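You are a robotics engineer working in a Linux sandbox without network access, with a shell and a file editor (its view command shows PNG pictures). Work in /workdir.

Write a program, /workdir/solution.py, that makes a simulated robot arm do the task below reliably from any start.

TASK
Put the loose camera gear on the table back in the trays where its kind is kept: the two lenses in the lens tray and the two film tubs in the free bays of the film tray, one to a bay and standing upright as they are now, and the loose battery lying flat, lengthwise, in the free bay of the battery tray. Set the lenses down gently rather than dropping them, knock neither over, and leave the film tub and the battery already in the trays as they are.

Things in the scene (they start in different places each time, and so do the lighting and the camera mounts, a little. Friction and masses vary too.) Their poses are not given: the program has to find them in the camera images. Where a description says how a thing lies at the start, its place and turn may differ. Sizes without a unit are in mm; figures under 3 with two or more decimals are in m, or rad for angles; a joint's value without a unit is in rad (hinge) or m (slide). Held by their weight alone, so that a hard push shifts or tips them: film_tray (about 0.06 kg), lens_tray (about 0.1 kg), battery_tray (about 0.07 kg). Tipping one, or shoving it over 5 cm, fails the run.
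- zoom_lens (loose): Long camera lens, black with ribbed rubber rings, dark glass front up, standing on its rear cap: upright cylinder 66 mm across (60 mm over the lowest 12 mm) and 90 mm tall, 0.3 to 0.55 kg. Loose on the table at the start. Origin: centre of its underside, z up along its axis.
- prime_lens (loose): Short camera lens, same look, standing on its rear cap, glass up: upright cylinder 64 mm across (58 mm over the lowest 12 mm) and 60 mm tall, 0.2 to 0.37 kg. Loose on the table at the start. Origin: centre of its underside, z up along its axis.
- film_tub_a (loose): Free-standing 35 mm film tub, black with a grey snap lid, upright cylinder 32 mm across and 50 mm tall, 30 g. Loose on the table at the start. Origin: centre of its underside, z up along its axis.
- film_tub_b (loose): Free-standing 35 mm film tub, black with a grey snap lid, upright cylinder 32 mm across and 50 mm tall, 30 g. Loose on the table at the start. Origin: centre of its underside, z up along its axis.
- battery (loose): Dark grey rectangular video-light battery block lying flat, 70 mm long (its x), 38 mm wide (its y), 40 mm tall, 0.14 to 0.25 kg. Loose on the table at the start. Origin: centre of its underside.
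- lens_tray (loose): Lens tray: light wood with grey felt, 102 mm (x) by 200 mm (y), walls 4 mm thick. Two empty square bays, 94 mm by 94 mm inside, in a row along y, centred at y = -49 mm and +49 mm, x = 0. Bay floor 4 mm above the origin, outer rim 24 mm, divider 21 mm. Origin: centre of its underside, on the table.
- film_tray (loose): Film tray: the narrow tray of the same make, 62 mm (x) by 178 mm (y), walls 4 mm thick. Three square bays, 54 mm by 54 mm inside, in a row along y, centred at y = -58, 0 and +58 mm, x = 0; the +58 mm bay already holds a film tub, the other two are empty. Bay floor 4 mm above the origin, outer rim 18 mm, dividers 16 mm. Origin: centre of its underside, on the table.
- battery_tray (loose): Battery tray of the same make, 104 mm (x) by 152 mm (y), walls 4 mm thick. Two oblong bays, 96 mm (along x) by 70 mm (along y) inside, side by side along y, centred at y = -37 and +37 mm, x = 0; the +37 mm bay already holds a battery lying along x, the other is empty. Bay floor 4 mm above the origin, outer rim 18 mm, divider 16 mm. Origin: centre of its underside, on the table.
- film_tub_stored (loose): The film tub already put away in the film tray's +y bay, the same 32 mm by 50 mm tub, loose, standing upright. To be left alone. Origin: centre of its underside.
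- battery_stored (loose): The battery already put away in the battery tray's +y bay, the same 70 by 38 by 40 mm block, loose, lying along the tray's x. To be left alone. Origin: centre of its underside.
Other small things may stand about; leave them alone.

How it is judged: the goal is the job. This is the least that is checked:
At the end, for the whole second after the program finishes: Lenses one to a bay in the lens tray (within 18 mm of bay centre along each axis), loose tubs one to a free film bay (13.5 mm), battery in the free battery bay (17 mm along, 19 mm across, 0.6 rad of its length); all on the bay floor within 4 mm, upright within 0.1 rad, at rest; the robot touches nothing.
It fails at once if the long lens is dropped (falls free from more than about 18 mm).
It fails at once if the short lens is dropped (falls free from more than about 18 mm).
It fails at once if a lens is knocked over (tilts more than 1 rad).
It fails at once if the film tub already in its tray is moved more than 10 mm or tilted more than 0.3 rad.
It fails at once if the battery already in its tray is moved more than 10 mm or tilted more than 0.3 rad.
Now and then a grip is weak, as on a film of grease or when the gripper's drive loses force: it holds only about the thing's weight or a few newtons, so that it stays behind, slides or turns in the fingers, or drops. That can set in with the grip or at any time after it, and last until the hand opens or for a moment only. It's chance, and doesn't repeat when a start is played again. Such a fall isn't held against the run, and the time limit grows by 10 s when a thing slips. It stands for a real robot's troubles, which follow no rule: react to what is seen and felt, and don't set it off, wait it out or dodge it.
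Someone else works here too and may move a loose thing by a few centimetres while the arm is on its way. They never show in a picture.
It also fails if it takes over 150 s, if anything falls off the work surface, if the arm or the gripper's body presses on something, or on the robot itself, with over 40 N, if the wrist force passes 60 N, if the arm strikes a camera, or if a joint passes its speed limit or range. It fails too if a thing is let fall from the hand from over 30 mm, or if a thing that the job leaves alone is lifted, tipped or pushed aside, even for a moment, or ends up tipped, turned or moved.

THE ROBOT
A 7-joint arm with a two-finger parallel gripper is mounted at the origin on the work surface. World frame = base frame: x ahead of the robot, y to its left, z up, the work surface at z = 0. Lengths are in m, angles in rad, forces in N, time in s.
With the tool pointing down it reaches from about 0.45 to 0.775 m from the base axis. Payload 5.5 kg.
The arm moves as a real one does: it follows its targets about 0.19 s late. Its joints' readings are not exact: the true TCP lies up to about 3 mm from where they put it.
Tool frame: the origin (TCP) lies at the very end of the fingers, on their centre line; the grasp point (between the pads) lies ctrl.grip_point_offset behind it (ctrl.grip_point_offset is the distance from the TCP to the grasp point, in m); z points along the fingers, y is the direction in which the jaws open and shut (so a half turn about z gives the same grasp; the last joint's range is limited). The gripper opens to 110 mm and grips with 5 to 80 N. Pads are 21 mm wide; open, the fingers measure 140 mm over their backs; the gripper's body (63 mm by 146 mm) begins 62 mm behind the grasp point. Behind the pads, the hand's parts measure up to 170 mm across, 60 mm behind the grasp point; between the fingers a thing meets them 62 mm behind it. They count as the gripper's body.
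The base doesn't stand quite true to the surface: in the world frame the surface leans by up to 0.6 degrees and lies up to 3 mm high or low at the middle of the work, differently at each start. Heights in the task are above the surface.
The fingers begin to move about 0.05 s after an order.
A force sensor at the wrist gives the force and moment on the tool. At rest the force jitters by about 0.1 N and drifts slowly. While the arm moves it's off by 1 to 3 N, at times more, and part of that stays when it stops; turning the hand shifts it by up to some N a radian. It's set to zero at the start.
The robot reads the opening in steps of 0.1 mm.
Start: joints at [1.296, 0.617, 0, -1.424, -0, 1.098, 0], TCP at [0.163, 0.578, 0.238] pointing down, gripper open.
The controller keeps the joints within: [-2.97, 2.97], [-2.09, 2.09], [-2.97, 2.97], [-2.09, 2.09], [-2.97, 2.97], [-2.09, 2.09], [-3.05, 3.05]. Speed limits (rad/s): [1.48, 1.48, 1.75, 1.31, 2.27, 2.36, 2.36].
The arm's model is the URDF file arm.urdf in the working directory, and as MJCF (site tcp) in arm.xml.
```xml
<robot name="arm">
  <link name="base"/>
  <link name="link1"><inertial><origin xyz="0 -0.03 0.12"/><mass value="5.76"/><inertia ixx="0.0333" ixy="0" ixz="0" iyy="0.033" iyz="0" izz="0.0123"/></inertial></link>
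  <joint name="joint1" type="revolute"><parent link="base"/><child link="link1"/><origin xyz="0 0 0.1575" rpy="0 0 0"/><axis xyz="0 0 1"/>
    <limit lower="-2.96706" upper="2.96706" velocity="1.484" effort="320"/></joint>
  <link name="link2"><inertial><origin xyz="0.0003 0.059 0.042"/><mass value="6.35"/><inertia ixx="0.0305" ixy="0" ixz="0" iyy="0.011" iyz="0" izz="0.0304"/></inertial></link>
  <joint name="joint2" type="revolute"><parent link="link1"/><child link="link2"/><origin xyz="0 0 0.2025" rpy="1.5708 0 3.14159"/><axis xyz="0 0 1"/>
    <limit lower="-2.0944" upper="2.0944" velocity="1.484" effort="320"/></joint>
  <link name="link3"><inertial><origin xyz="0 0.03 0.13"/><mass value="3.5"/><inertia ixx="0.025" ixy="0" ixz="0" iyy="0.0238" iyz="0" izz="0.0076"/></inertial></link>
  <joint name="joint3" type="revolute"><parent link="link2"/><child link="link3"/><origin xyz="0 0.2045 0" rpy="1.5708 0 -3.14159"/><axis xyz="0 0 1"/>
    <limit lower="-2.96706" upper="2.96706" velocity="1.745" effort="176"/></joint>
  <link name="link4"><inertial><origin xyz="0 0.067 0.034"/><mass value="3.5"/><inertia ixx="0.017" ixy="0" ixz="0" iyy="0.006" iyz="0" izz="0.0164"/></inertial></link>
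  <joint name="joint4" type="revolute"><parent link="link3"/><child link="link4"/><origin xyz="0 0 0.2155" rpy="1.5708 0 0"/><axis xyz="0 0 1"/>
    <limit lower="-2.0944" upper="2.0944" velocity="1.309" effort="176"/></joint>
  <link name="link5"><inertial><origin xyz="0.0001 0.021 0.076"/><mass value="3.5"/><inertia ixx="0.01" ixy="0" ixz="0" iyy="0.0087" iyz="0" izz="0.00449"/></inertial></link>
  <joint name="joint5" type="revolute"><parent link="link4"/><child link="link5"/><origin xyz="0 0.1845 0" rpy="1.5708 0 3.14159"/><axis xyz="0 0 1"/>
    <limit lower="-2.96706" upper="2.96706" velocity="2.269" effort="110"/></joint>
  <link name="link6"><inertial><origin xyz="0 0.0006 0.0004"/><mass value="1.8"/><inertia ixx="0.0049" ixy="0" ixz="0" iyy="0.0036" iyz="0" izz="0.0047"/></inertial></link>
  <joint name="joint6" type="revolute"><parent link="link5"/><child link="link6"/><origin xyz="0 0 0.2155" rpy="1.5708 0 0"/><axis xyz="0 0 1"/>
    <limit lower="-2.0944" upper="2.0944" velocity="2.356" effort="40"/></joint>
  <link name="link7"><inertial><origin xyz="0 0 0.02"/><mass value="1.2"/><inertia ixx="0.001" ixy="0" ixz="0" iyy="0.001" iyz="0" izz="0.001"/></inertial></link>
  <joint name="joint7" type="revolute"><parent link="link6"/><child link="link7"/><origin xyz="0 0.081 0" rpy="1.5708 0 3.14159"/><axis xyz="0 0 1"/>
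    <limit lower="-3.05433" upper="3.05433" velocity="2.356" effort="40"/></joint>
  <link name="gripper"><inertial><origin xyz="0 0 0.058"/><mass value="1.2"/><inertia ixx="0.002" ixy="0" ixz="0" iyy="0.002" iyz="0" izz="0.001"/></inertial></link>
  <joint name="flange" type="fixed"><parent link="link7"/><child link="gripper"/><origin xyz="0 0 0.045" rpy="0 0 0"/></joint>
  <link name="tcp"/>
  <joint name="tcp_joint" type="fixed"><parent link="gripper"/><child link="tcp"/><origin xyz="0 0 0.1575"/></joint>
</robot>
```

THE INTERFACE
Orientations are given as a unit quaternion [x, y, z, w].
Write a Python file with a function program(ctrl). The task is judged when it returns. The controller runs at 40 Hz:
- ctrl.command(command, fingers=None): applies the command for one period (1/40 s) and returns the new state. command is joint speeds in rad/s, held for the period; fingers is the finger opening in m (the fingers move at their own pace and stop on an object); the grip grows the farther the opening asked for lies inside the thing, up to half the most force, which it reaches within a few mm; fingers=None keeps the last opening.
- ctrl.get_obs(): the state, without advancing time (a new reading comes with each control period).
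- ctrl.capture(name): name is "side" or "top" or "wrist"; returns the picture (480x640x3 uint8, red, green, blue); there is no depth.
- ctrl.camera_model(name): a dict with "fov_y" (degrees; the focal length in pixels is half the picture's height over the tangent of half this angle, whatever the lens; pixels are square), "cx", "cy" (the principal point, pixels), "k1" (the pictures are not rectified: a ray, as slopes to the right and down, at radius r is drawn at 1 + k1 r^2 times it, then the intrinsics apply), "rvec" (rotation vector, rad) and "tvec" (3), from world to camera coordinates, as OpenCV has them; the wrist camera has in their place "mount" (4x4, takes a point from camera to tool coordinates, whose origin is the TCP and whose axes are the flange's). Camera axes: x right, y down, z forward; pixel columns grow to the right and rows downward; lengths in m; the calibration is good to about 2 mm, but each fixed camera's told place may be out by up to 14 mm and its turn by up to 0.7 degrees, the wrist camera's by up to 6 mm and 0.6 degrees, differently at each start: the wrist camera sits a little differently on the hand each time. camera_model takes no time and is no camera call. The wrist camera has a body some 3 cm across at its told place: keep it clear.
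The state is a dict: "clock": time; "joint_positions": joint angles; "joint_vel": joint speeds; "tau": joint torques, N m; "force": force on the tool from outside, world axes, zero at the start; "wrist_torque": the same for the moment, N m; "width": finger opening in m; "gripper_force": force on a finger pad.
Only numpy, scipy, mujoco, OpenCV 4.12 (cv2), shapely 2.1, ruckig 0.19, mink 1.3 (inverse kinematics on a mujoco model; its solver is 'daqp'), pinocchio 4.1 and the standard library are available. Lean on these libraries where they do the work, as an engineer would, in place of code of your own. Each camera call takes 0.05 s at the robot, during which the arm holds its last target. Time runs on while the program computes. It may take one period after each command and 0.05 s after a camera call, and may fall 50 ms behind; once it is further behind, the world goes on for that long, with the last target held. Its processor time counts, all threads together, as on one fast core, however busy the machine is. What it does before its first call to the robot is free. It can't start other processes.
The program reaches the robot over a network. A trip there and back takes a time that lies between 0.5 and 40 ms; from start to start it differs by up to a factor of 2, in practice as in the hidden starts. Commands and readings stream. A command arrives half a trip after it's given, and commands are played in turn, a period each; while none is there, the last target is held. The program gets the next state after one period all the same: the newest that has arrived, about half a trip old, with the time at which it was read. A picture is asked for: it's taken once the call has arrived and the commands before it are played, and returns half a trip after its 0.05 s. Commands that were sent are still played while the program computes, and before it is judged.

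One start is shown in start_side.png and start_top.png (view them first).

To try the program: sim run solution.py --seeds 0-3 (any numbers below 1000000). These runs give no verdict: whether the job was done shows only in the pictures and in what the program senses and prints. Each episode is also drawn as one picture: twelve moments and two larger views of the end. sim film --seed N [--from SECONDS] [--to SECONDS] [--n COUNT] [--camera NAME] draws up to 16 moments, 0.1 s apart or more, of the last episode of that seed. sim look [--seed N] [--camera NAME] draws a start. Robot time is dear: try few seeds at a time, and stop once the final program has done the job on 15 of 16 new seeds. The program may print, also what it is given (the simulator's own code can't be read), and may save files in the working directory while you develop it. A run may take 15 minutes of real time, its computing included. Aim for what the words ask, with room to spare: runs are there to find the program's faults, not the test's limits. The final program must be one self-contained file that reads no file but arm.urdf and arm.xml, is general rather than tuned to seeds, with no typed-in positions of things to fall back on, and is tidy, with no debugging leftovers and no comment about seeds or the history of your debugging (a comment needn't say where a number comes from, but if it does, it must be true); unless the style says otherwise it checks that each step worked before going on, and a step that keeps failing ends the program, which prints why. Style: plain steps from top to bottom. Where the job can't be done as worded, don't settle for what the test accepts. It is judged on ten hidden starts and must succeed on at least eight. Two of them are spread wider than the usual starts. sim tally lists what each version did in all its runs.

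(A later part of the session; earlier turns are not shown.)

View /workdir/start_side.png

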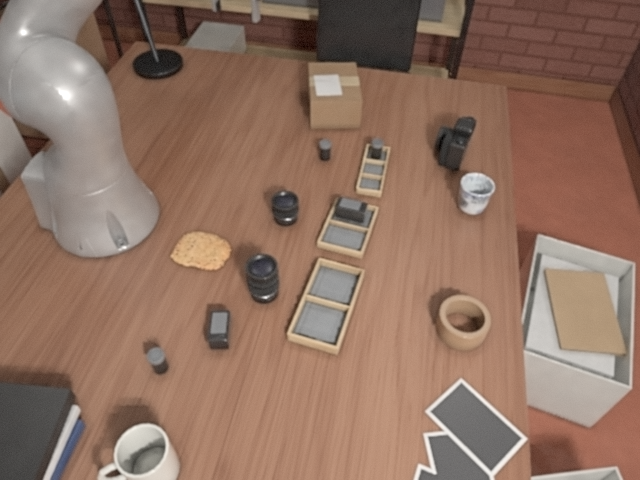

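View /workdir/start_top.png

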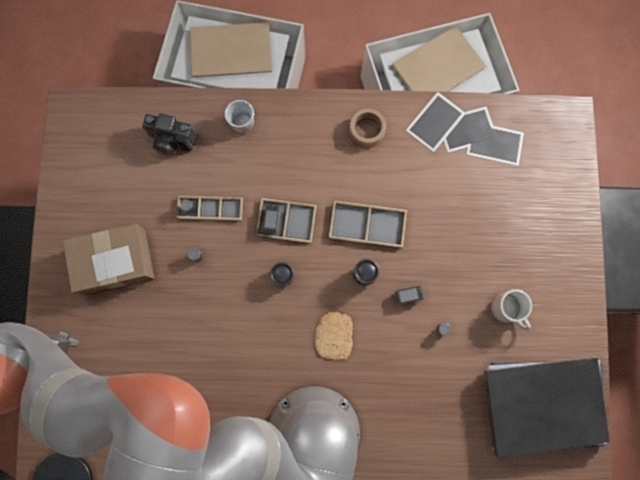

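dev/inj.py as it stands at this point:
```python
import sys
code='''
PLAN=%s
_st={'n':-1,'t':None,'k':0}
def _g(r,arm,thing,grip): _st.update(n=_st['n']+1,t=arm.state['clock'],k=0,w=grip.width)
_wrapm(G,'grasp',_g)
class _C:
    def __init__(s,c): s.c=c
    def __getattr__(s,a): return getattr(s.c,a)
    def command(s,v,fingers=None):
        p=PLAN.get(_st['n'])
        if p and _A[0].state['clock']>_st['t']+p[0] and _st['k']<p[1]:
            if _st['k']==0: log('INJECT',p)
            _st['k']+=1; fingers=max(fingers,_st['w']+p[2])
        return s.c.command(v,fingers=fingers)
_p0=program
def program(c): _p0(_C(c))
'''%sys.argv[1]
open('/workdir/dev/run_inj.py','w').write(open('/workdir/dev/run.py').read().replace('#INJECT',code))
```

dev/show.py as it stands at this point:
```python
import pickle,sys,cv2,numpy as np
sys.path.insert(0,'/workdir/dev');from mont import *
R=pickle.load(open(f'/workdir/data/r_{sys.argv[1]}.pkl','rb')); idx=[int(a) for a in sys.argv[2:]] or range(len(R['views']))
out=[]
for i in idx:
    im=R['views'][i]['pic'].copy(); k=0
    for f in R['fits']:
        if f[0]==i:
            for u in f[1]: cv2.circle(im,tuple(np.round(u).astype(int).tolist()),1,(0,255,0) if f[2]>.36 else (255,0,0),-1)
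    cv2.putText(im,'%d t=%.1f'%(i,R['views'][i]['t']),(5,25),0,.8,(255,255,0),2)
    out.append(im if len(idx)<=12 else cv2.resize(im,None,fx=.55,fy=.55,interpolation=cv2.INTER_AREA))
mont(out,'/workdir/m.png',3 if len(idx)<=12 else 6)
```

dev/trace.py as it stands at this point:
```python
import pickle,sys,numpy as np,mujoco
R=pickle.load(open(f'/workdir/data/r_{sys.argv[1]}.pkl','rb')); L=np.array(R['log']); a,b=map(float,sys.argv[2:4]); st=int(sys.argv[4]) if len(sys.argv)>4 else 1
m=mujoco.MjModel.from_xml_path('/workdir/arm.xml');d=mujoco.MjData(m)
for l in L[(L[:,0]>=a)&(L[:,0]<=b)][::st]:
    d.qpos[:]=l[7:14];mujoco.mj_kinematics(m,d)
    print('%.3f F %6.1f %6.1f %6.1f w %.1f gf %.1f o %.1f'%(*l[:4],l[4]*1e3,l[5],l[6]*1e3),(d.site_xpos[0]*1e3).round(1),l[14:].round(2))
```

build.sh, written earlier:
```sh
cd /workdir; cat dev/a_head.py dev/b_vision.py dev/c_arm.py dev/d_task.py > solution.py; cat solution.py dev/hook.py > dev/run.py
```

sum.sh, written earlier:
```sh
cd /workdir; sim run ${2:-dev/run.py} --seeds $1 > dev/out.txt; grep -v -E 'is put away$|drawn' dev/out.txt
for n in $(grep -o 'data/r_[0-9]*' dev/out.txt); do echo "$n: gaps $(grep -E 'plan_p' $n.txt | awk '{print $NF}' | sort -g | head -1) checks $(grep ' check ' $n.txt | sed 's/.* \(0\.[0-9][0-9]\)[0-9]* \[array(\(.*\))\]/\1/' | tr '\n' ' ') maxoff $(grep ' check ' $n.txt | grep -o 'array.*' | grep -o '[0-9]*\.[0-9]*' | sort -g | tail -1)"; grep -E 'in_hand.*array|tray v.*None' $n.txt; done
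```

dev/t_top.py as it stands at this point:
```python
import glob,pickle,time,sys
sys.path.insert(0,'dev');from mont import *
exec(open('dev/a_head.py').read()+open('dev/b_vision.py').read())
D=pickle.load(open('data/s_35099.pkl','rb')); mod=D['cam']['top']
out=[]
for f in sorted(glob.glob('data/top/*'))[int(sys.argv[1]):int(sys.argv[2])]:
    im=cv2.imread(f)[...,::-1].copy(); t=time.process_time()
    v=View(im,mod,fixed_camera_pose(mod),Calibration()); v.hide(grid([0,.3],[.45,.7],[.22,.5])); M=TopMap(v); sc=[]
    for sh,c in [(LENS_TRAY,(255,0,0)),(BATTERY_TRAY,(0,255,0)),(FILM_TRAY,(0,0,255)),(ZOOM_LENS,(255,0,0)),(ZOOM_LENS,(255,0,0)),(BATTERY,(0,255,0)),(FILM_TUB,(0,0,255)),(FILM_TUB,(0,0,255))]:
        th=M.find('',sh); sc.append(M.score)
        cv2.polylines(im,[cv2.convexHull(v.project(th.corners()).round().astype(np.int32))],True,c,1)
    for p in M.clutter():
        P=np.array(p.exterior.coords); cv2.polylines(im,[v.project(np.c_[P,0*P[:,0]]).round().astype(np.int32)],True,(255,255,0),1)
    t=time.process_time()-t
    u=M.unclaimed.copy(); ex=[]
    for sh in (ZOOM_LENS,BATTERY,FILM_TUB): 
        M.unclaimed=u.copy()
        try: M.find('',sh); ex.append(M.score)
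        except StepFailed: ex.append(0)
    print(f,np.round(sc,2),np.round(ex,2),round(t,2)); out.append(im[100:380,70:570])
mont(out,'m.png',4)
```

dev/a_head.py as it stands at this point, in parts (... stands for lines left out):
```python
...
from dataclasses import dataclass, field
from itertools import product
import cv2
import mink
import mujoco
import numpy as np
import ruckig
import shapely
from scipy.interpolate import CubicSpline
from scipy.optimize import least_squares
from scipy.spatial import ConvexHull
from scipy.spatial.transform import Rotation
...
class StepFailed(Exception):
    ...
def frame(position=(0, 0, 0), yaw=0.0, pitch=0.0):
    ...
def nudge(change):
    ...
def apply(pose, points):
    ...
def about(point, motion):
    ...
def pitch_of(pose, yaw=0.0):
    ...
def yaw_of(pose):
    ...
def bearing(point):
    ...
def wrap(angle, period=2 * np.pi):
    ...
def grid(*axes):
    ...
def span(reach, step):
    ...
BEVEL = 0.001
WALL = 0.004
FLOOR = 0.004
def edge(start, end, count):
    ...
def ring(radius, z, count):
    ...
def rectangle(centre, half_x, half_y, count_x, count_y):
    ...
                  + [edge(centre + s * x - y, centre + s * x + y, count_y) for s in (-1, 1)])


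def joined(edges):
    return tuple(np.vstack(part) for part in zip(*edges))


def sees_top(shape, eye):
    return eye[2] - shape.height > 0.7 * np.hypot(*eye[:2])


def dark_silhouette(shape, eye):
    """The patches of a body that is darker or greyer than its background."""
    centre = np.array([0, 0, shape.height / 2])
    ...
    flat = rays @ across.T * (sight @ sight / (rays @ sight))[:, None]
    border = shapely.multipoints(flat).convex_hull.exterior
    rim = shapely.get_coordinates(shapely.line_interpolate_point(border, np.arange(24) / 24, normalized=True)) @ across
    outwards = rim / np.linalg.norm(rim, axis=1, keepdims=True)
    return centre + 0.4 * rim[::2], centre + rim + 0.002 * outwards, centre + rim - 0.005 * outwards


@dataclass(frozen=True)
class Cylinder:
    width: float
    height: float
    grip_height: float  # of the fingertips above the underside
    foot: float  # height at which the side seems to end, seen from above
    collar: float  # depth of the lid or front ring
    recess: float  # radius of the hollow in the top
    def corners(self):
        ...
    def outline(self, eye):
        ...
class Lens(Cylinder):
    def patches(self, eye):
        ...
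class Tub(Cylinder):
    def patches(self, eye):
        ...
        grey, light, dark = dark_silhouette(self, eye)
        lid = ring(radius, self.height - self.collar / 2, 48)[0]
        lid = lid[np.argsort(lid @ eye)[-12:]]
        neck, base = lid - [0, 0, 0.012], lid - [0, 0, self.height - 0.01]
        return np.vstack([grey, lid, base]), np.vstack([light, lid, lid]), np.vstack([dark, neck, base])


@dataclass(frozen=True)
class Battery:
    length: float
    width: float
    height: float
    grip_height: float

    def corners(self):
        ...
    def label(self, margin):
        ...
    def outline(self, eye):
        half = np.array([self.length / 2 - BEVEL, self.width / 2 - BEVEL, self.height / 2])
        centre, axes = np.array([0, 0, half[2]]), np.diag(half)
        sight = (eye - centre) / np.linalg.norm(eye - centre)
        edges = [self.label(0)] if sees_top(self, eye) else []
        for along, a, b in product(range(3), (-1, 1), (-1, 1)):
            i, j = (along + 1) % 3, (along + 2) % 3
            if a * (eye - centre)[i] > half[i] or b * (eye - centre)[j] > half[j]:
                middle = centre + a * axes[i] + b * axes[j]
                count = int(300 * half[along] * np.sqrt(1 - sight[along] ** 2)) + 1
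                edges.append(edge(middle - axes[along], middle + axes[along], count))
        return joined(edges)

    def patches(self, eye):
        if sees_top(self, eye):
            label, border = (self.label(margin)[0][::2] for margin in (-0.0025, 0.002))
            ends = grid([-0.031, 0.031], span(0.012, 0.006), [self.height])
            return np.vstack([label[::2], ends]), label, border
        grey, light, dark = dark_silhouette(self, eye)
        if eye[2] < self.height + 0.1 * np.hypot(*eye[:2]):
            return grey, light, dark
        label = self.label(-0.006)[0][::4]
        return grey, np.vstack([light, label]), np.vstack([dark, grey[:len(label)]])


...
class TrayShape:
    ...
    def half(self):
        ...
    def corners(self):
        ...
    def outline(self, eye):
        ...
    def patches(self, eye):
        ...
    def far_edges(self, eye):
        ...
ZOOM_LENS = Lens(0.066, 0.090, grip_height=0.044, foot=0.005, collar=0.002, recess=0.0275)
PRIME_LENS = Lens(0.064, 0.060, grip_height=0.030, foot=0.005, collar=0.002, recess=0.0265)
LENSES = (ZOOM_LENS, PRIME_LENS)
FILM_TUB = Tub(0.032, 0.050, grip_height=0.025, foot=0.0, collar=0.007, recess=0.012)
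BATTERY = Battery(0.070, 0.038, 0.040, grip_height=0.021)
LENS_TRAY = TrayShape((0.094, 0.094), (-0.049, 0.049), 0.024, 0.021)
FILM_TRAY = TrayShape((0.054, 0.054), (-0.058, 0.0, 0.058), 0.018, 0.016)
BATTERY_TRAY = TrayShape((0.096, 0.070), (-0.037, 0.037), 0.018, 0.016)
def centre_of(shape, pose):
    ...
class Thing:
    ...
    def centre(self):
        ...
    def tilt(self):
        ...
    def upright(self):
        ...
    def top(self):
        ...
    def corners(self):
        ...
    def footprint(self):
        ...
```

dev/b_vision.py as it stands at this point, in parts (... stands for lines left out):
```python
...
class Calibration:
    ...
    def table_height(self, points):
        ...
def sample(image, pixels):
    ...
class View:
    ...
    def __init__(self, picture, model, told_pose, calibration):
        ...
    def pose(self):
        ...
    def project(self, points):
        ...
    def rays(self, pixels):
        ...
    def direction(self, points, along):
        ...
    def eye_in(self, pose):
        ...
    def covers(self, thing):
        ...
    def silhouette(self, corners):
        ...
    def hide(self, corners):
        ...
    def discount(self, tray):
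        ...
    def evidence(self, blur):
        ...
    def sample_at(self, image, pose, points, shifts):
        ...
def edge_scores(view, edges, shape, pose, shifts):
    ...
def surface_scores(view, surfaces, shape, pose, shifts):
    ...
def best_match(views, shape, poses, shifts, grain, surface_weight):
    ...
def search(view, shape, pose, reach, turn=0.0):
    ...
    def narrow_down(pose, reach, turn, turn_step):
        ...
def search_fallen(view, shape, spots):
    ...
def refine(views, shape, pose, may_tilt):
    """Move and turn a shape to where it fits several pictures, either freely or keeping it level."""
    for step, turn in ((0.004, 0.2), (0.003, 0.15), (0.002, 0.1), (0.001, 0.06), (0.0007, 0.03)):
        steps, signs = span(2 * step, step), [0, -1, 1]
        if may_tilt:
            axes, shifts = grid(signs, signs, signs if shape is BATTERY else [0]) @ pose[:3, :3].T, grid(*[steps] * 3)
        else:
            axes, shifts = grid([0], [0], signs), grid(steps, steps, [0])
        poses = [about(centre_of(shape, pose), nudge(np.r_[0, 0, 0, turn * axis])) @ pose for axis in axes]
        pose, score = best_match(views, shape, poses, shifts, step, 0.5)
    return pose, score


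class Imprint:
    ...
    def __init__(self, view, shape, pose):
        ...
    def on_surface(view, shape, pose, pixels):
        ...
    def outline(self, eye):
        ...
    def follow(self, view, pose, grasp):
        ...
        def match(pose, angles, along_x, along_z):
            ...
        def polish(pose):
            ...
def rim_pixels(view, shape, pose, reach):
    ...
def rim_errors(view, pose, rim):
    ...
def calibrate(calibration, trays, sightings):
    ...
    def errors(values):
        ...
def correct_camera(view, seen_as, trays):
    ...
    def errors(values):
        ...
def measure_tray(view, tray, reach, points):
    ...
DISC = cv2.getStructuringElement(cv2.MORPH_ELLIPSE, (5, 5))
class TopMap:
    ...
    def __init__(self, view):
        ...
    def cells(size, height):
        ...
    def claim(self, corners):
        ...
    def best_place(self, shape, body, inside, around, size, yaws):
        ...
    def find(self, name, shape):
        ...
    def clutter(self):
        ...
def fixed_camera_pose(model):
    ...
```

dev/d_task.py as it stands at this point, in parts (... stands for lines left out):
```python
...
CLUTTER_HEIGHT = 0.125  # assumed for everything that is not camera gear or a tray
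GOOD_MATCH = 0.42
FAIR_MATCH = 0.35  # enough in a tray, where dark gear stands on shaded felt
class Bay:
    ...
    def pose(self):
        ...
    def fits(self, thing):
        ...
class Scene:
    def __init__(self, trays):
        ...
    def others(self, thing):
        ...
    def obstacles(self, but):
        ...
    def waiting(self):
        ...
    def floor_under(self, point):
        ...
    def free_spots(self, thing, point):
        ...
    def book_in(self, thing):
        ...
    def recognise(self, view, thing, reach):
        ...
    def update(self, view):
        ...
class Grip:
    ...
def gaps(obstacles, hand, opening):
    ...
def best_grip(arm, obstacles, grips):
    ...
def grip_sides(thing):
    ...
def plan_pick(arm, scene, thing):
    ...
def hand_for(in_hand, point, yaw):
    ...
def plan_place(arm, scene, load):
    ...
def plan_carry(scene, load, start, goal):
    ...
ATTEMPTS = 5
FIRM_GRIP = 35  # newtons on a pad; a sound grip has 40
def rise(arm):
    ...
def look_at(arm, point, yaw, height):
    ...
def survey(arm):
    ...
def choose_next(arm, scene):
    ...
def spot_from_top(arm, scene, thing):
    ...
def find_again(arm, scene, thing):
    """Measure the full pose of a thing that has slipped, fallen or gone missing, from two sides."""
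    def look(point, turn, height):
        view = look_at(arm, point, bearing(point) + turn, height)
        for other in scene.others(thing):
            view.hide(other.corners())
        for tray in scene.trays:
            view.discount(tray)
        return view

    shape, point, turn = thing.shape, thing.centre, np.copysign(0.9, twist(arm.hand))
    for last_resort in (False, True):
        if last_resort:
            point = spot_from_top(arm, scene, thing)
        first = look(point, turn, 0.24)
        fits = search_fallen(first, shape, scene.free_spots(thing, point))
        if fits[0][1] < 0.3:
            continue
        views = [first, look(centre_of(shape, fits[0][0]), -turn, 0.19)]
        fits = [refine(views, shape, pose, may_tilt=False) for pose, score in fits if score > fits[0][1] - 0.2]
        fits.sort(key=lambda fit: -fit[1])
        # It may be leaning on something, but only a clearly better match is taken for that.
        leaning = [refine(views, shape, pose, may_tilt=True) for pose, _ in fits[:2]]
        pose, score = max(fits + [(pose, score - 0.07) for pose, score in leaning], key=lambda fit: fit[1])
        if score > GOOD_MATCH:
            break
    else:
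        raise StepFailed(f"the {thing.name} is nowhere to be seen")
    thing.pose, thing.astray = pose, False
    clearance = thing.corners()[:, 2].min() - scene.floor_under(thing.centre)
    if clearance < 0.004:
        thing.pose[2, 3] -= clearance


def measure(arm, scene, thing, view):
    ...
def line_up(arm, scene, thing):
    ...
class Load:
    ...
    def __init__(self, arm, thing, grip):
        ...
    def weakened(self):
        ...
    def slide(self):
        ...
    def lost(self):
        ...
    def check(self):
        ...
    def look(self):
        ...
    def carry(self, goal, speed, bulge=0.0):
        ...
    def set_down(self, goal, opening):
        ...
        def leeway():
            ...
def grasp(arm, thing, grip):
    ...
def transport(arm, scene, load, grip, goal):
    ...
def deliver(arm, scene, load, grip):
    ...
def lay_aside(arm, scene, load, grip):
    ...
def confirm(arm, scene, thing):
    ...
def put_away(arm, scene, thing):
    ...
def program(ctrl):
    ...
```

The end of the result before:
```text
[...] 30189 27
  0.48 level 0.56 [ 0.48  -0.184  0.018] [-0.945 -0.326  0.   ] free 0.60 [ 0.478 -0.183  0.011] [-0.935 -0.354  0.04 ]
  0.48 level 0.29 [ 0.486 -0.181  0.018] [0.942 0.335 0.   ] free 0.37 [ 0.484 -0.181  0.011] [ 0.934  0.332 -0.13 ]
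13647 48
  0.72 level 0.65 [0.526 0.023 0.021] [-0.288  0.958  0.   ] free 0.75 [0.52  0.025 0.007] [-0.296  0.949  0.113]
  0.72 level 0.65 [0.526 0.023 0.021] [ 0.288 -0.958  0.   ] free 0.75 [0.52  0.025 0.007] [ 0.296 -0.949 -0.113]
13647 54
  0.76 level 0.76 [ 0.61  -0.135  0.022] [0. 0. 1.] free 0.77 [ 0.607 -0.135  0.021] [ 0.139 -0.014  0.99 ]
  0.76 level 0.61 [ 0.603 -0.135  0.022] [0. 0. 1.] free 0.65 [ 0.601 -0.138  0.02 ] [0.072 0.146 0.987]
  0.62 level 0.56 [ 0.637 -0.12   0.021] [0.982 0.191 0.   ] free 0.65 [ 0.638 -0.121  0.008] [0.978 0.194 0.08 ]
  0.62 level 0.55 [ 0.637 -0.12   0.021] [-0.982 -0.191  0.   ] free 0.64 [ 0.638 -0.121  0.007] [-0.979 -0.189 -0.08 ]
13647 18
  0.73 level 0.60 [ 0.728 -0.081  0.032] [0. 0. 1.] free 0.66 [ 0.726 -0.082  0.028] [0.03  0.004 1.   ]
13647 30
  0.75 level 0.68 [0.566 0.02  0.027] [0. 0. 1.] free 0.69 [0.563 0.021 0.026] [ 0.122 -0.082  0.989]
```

```bash
cd /workdir; python - <<'E'
s=open('dev/a_head.py').read()
s=s.replace('''def sees_top(shape, eye):
    return eye[2] - shape.height > 0.7 * np.hypot(*eye[:2])''','''def sees_top(shape, eye, slope=0.7):
    return eye[2] - shape.height > slope * np.hypot(*eye[:2])''')
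s=s.replace("edges = [self.label(0)] if sees_top(self, eye) else []","edges = [self.label(0)] if sees_top(self, eye, 0.15) else []")
a=s.index('        if eye[2] < self.height + 0.1'); b=s.index('@dataclass(frozen=True)\nclass TrayShape')
s=s[:a]+'''        if not sees_top(self, eye, 0.15):
            return grey, light, dark
        label = self.label(-0.006)[0][:24]
        return grey, np.vstack([light, label]), np.vstack([dark, grey, grey])


'''+s[b:]
open('dev/a_head.py','w').write(s)
s=open('dev/b_vision.py').read()
s=s.replace('''        pose, score = best_match(views, shape, poses, shifts, step, 0.5)
    return pose, score
''','''        pose, score = best_match(views, shape, poses, shifts, step, 0.5)
    sunk = max(-0.003 - apply(pose, shape.corners())[:, 2].min(), 0)
    return pose, score - 15 * sunk
''')
open('dev/b_vision.py','w').write(s)
s=open('dev/d_task.py').read()
s=s.replace('''    def look(point, turn, height):
        view = look_at(arm, point, bearing(point) + turn, height)''','''    def look(point, yaw, height):
        view = look_at(arm, point, yaw, height)''').replace("first = look(point, turn, 0.24)","first = look(point, bearing(point) + turn, 0.24)")
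s=s.replace('''        views = [first, look(centre_of(shape, fits[0][0]), -turn, 0.19)]
''','''        point, axis = centre_of(shape, fits[0][0]), fits[0][0][:3, 2]
        yaw = bearing(point) - turn
        if abs(axis[2]) < 0.5:  # lying on its side: look at one end, to tell the top from the bottom
            yaw = bearing(point) + wrap(bearing(axis) - bearing(point), np.pi)
            point = apply(frame(point, yaw), [0.06, 0, 0])
        views = [first, look(point, yaw, 0.18)]
''')
open('dev/d_task.py','w').write(s)
E
sh dev/build.sh; python dev/inj.py "{2:(1.95,12,0.003)}"; sh dev/sum.sh 8 dev/run_inj.py; f=$(ls -t data/r_*.txt|head -1); awk '$1>45.5' $f | grep -v -E 'TrayShape|search|feel False' | head -40;  python dev/inj.py "{4:(2.3,8,0.003)}"; sh dev/sum.sh 6 dev/run_inj.py; f=$(ls -t data/r_*.txt|head -1); awk '$1>65.5' $f | grep -v -E 'TrayShape|search|feel False'
```

```text
seed 8: ran (99.03 s, 5.42 s of it while the program computed)
  peaks (forces smoothed over 0.04 s; joint_speed as a share of its limit): {'wrist_N': 13.26, 'joint_speed': 0.7}; upsets: ['zoom_lens was moved 16 mm at 15.8 s']
  printed:
    22 s: the hold on the second lens gave way at the lift; trying again
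    54 s: the first lens is not where it was set down; trying again
    Everything is put away.
    data/r_30189
1 run
data/r_30189: gaps 0.0070 checks 0.67 0.61 0.62 0.84  maxoff 1.3863
 46.65 in_hand v23 (array([  7.,   0., -48.]), np.float64(0.0))
 48.89 in_hand v24 (array([  5.1889,  -0.    , -49.1019]), np.float64(0.02))
data/r_30189 weak [(20.6, 0.28, 6.1)]
 45.93 INJECT (1.95, 12, 0.003)
 46.65 in_hand v23 (array([  7.,   0., -48.]), np.float64(0.0))
 46.65 plan_carry [0.    0.127]
 48.89 in_hand v24 (array([  5.1889,  -0.    , -49.1019]), np.float64(0.02))
 48.89 tray v24 lens tray [0.6692 0.1904]
 52.95 feel True left 22.9
 53.17 fingers 0.0800 0.0791 0.0000
 54.46 PRINT 54 s: the first lens is not where it was set down; trying again
 55.59 fallen v26 [(np.float64(0.66), array([0.6789, 0.2484, 0.002 ]), array([0., 0., 1.])), (np.float64(0.5), array([0.6711, 0.2774, 0.034 ]), array([ 0.2588, -0.9659,  0.    ])), (np.float64(0.5), array([0.6866, 0.2195, 0.034 ]), array([-0.2588,  0.9659,  0.    ]))]
 57.96 refine False [26, 27] 0.4971 [0.6809 0.2454 0.002 ] [0. 0. 1.]
 57.96 refine False [26, 27] 0.3685 [0.6731 0.2762 0.034 ] [ 0.2491 -0.9685  0.    ]
 57.96 refine False [26, 27] 0.3077 [0.6879 0.215  0.034 ] [-0.2004  0.9797  0.    ]
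 57.96 refine True [26, 27] 0.3592 [ 0.6773  0.2433 -0.0126] [0.0771 0.0618 0.9951]
 57.96 refine True [26, 27] 0.4167 [0.6741 0.2842 0.0598] [ 0.1493 -0.845  -0.5135]
 57.96 PRINT 58 s: the first lens is put away
 57.96 plan_pick second film tub [ 0.4616 -0.135   0.025   4.1888  0.    ] 0.0540 0.0250
 57.96 plan_pick second film tub [ 0.4616 -0.135   0.025   4.1888  0.    ] 0.0540 0.0250
 60.50 plan_pick second film tub [ 0.4606 -0.1354  0.025   4.1888  0.    ] 0.0540 0.0250
 63.28 fingers 0.0200 0.0314 39.9965
 63.37 plan_place [ 0.5729 -0.2761  0.029   4.4596 -0.    ] 0.0480 0.0110
 63.37 plan_carry [0.    0.104]
 64.72 in_hand v31 None
 66.38 in_hand v32 None
 66.38 tray v32 film tray [ 0.5727 -0.2767]
 70.08 feel True left 3.6
 70.31 fingers 0.0480 0.0472 0.0000
 71.72 check second film tub 0.6136 [array([ 1.3863, -0.1955])]
 71.72 PRINT 72 s: the second film tub is put away
 71.72 plan_pick first film tub [ 0.416  -0.179   0.025   4.4506  0.    ] 0.0540 0.0250
 71.72 plan_pick first film tub [ 0.416  -0.179   0.025   4.4506  0.    ] 0.0540 0.0250
 73.32 plan_pick first film tub [ 0.416  -0.179   0.025   4.4506  0.    ] 0.0540 0.0250
 76.13 fingers 0.0200 0.0314 39.9972
 76.22 plan_place [ 0.5808 -0.3341  0.029   4.4598 -0.    ] 0.0480 0.0110
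 76.22 plan_carry [0.    0.104]
 77.59 in_hand v37 None
 79.45 in_hand v38 None
 79.45 tray v38 film tray [ 0.5731 -0.2768]
 83.16 feel True left 3.5
 83.38 fingers 0.0480 0.0472 0.0000
 84.78 check first film tub 0.6278 [array([ 1.332 , -0.5879])]
seed 6: ran (116.69 s, 7.98 s of it while the program computed)
  peaks (forces smoothed over 0.04 s; joint_speed as a share of its limit): {'wrist_N': 15.13, 'joint_speed': 0.7}
  printed:
    32 s: the grip on the second lens is weak; gripping again
    75 s: the battery slipped out of the fingers; trying again
    86 s: the grip on the battery is weak; gripping again
    92 s: the battery could not be stood up where it lay; trying again
    Everything is put away.
    data/r_13647
1 run
data/r_13647: gaps 0.0034 checks 0.57 0.57 0.70 0.68 0.76  maxoff 1.4848
108.73 tray v47 battery tray None
108.73 tray v47 battery tray None
data/r_13647 weak [(32.1, 0.02, 9.5)]
 66.77 check first film tub 0.6864 [array([0.5753, 0.4347])]
 66.77 PRINT 67 s: the first film tub is put away
 66.77 plan_pick battery [0.4175 0.0859 0.021  0.2533 0.    ] 0.0600 0.0210
 66.77 plan_pick battery [0.4175 0.0859 0.021  0.2533 0.    ] 0.0600 0.0210
 68.96 plan_pick battery [0.4181 0.0869 0.021  0.2533 0.    ] 0.0600 0.0210
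 71.83 fingers 0.0260 0.0378 39.9883
 71.92 plan_place [ 0.6104 -0.1267  0.025   0.1799 -0.    ] 0.0460 0.0058
 71.92 plan_carry [0.   0.09]
 73.20 in_hand v36 None
 74.24 INJECT (2.3, 8, 0.003)
 74.92 PRINT 75 s: the battery slipped out of the fingers; trying again
 77.16 fallen v38 [(np.float64(0.66), array([ 0.5253, -0.1016,  0.021 ]), array([-0.9659, -0.2588,  0.    ])), (np.float64(0.66), array([ 0.4867, -0.112 ,  0.021 ]), array([0.9659, 0.2588, 0.    ])), (np.float64(0.47), array([ 0.511 , -0.1068,  0.002 ]), array([0., 0., 1.])), (np.float64(0.47), array([ 0.511 , -0.1068,  0.002 ]), array([0., 0., 1.])), (np.float64(0.42), array([ 0.5212, -0.1111,  0.037 ]), array([-0.2588,  0.9659,  0.    ])), (np.float64(0.42), array([ 0.5108, -0.0725,  0.037 ]), array([ 0.2588, -0.9659,  0.    ]))]
 79.22 refine False [38, 39] 0.5835 [ 0.5286 -0.1016  0.021 ] [-0.9659 -0.2588  0.    ]
 79.22 refine False [38, 39] 0.5231 [ 0.4904 -0.112   0.021 ] [0.9659 0.2588 0.    ]
 79.22 refine False [38, 39] 0.3619 [ 0.509  -0.1068  0.002 ] [0. 0. 1.]
 79.22 refine False [38, 39] 0.3582 [ 0.509  -0.1068  0.002 ] [0. 0. 1.]
 79.22 refine True [38, 39] 0.4036 [ 0.5219 -0.1067  0.004 ] [-0.964  -0.2564 -0.07  ]
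 79.22 refine True [38, 39] 0.5932 [ 0.4917 -0.1115  0.0262] [ 0.9519  0.2345 -0.1973]
 79.22 plan_pick battery [ 0.5093 -0.1068  0.019   0.2618  0.    ] 0.0860 0.0190
 79.22 plan_pick battery [ 0.5093 -0.1068  0.019   0.2618  0.    ] 0.0860 0.0190
 86.06 fingers 0.0580 0.0700 39.7116
 86.14 PRINT 86 s: the grip on the battery is weak; gripping again
 86.37 fingers 0.0860 0.0854 0.0000
 86.62 fingers 0.0580 0.0699 39.9995
 86.70 plan_carry [-0.05   0.044]
 87.72 in_hand v42 None
 91.85 feel True left 4.3
 92.08 fingers 0.0860 0.0854 0.0000
 92.08 PRINT 92 s: the battery could not be stood up where it lay; trying again
 94.67 fallen v43 [(np.float64(0.54), array([0.4824, 0.028 , 0.021 ]), array([-0.2588,  0.9659,  0.    ])), (np.float64(0.54), array([0.472 , 0.0666, 0.021 ]), array([ 0.2588, -0.9659,  0.    ])), (np.float64(0.41), array([0.5115, 0.0575, 0.037 ]), array([-0.9659, -0.2588,  0.    ])), (np.float64(0.41), array([0.4729, 0.0471, 0.037 ]), array([0.9659, 0.2588, 0.    ])), (np.float64(0.38), array([0.4822, 0.0473, 0.002 ]), array([0., 0., 1.])), (np.float64(0.38), array([0.4822, 0.0473, 0.002 ]), array([0., 0., 1.]))]
 97.87 refine False [43, 44] 0.5221 [0.481  0.0224 0.021 ] [-0.0917  0.9958  0.    ]
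 97.87 refine False [43, 44] 0.5226 [0.4772 0.0639 0.021 ] [ 0.1016 -0.9948  0.    ]
 97.87 refine False [43, 44] 0.2777 [0.5114 0.0571 0.037 ] [-0.9958 -0.0917  0.    ]
 97.87 refine False [43, 44] 0.2812 [0.4716 0.0534 0.037 ] [0.9958 0.0917 0.    ]
 97.87 refine False [43, 44] 0.3276 [0.4792 0.0443 0.002 ] [0. 0. 1.]
 97.87 refine False [43, 44] 0.3313 [0.4792 0.0443 0.002 ] [0. 0. 1.]
 97.87 refine True [43, 44] 0.6080 [0.4762 0.0659 0.0145] [ 0.1016 -0.9948  0.01  ]
 97.87 refine True [43, 44] 0.4875 [0.481  0.0236 0.016 ] [-0.0906  0.9846 -0.1494]
 97.87 plan_pick battery [ 0.4788  0.04    0.0193 -1.469   0.6604] 0.0920 0.0125
 97.87 plan_pick battery [ 0.4788  0.04    0.0193 -1.469   0.6604] 0.0920 0.0125
104.95 fingers 0.0580 0.0699 39.9983
105.04 plan_place [ 0.6104 -0.1267  0.03   -1.3909 -0.9004] 0.0860 0.0034
105.04 plan_carry [0.     0.1012]
106.41 in_hand v46 None
108.73 in_hand v47 None
108.73 tray v47 battery tray None
108.73 tray v47 battery tray None
112.30 feel True left 4.6
112.53 fingers 0.0860 0.0854 0.0000
115.31 check battery 0.7619 [array([1.4848, 0.3397])]
115.31 PRINT 115 s: the battery is put away
115.31 PRINT Everything is put away.
```

```bash
cd /workdir; python dev/show.py 13647 38 39 43 44 47 48; cp m.png m2.png; python dev/show.py 30189 22 23 24 25 26 27; awk '$1>18 && $1<36' data/r_30189.txt | grep -v search;  python dev/trace.py 30189 45.8 53.2 8; sim tally | tail -3
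```

View /workdir/m2.png

View /workdir/m.png

```text
 19.51 feel False left 0.0
 20.01 fingers 0.0540 0.0656 39.9973
 20.09 plan_place [ 0.6561  0.1476  0.048   5.4301 -0.    ] 0.0820 0.0240
 20.09 plan_carry [0.1   0.123]
 21.32 feel False left 46.8
 21.59 fingers 0.0880 0.0872 0.0000
 21.59 PRINT 22 s: the hold on the second lens gave way at the lift; trying again
 23.62 fallen v11 [(np.float64(0.77), array([ 0.3857, -0.2853,  0.002 ]), array([0., 0., 1.])), (np.float64(0.4), array([ 0.4442, -0.2869,  0.035 ]), array([-0.9659,  0.2588,  0.    ])), (np.float64(0.4), array([ 0.3573, -0.2636,  0.035 ]), array([ 0.9659, -0.2588,  0.    ]))]
 26.10 refine False [11, 12] 0.6087 [ 0.3874 -0.2853  0.002 ] [0. 0. 1.]
 26.10 refine True [11, 12] 0.6650 [ 0.3834 -0.2826 -0.004 ] [ 0.0365 -0.0216  0.9991]
 26.10 plan_pick second lens [ 0.3874 -0.2853  0.044   0.2618  0.    ] 0.0880 0.0377
 27.05 plan_pick second lens [ 0.3874 -0.2833  0.044   0.2618  0.    ] 0.0880 0.0330
 29.52 feel False left 0.0
 30.02 fingers 0.0540 0.0656 39.9831
 30.11 plan_place [ 0.6561  0.1476  0.048   1.1104 -0.    ] 0.0820 0.0240
 30.11 plan_carry [0.1   0.123]
 31.48 in_hand v16 None
 34.52 in_hand v17 None
 34.52 tray v17 lens tray [0.6587 0.197 ]
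45.808 F   -2.0    3.0   -1.3 w 63.5 gf 40.0 o 52.0 [516.5 301.3  78.7] [ 0.04  0.06 -0.02]
46.008 F    0.2   -0.4    1.2 w 64.5 gf 0.0 o 52.0 [571.  285.8  78.9] [ 0.01 -0.01 -0.02]
46.208 F    2.2   -0.9   -0.2 w 67.0 gf 0.4 o 52.0 [613.1 269.3  79. ] [ 0.03  0.05 -0.02]
46.408 F   -0.0    0.6    0.2 w 61.7 gf 39.8 o 52.0 [621.5 265.6  79.1] [ 0.21  0.24 -0.02]
46.833 F   -0.6    0.8   -0.2 w 61.7 gf 39.8 o 52.0 [622.8 265.1  79.1] [ 0.19  0.26 -0.  ]
47.033 F    0.7   -0.0   -3.3 w 61.7 gf 39.8 o 52.0 [622.8 265.   79.4] [-0.04 -0.01 -0.02]
47.233 F    0.7   -0.9   -3.7 w 61.7 gf 39.8 o 52.0 [622.8 264.9  85.4] [-0.03 -0.01 -0.03]
47.433 F    0.7    0.2   -2.6 w 61.7 gf 39.8 o 52.0 [622.9 264.9 100.9] [-0.04  0.01 -0.02]
47.633 F    1.4   -0.4   -2.9 w 61.7 gf 39.8 o 52.0 [623.  265.  117.4] [-0.03 -0.01 -0.  ]
47.833 F    0.8   -0.1   -2.2 w 61.7 gf 39.8 o 52.0 [622.9 265.  125.3] [-0.04  0.   -0.01]
48.033 F   -0.4   -0.2   -2.8 w 61.7 gf 39.8 o 52.0 [624.6 264.2 126.8] [ 0.    0.07 -0.01]
48.233 F    0.0   -0.2   -2.1 w 61.7 gf 39.8 o 52.0 [637.7 258.2 127. ] [-0.02  0.03 -0.01]
48.433 F    1.8   -0.6   -2.1 w 61.7 gf 39.8 o 52.0 [654.7 249.7 127. ] [-0.07 -0.08 -0.01]
48.633 F    0.8   -0.8   -2.9 w 61.7 gf 39.8 o 52.0 [660.9 246.4 127. ] [-0.05 -0.04 -0.02]
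48.892 F    0.4   -0.3   -2.8 w 61.7 gf 39.8 o 52.0 [661.9 245.9 127.1] [-0.03 -0.01 -0.01]
49.225 F    0.0    0.1   -2.7 w 61.7 gf 39.8 o 52.0 [662.3 245.7 127.1] [-0.01  0.03 -0.01]
49.425 F    1.1    1.1   -2.9 w 61.7 gf 39.8 o 52.0 [668.6 240.3 127.1] [-0.02  0.   -0.01]
49.625 F    1.7   -0.9   -3.4 w 61.7 gf 39.8 o 52.0 [676.3 233.4 127.1] [-0.11 -0.04 -0.02]
49.825 F    0.6   -0.3   -2.4 w 61.7 gf 39.8 o 52.0 [678.1 231.9 126.8] [-0.07 -0.01 -0.02]
50.025 F    0.9   -0.1   -2.2 w 61.7 gf 39.8 o 52.0 [678.4 231.7 121.2] [-0.07 -0.01 -0.01]
50.225 F    0.7   -0.6   -2.0 w 61.7 gf 39.8 o 52.0 [678.4 231.7 110.4] [-0.08 -0.   -0.  ]
50.425 F    1.5   -0.5   -1.8 w 61.7 gf 39.8 o 52.0 [678.3 231.7  98.6] [-0.07 -0.01 -0.  ]
50.625 F    0.5   -0.5   -3.2 w 61.7 gf 39.8 o 52.0 [678.3 231.7  86.6] [-0.08  0.   -0.02]
50.825 F    1.0   -0.0   -2.7 w 61.7 gf 39.8 o 52.0 [678.3 231.6  77.7] [-0.09 -0.01 -0.  ]
51.025 F    0.6   -0.4   -2.8 w 61.7 gf 39.8 o 52.0 [678.3 231.6  75.4] [-0.08 -0.   -0.01]
51.225 F    0.8    0.1   -3.0 w 61.7 gf 39.8 o 52.0 [678.3 231.6  74. ] [-0.08 -0.01 -0.02]
51.425 F    0.5   -0.1   -2.8 w 61.7 gf 39.8 o 52.0 [678.3 231.6  72.1] [-0.08  0.   -0.01]
51.625 F    0.6   -0.1   -3.2 w 61.7 gf 39.8 o 52.0 [678.3 231.6  70.1] [-0.07  0.   -0.01]
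51.825 F    0.4   -0.5   -3.0 w 61.7 gf 39.8 o 52.0 [678.3 231.6  68.1] [-0.08 -0.01 -0.02]
52.025 F    0.7   -0.3   -3.0 w 61.7 gf 39.8 o 52.0 [678.3 231.6  66.1] [-0.07 -0.01 -0.02]
52.225 F    0.7   -0.7   -2.7 w 61.7 gf 39.8 o 52.0 [678.3 231.6  64.1] [-0.08  0.   -0.  ]
52.425 F    0.5    0.0   -2.8 w 61.7 gf 39.8 o 52.0 [678.3 231.6  62.1] [-0.08  0.    0.  ]
52.625 F    0.7   -0.1   -2.7 w 61.7 gf 39.8 o 52.0 [678.3 231.6  60.1] [-0.08 -0.01 -0.01]
52.825 F   -1.6   -2.3   12.8 w 61.7 gf 39.9 o 52.0 [678.5 231.6  59. ] [-0.27  0.99  0.06]
53.025 F    1.3   -0.4   -0.2 w 63.3 gf 0.4 o 80.0 [678.4 231.6  59.2] [-0.07 -0.12 -0.04]
version 13, dev/run_inj.py: 1 runs, on seeds 8; peak wrist force 13 N, highest fall 10 mm, largest shift of a thing to be left alone 0 mm
version 14, dev/run_inj.py: 1 runs, on seeds 6; peak wrist force 15 N, highest fall 17 mm, largest shift of a thing to be left alone 0 mm
The program as it stands hasn't run.
```

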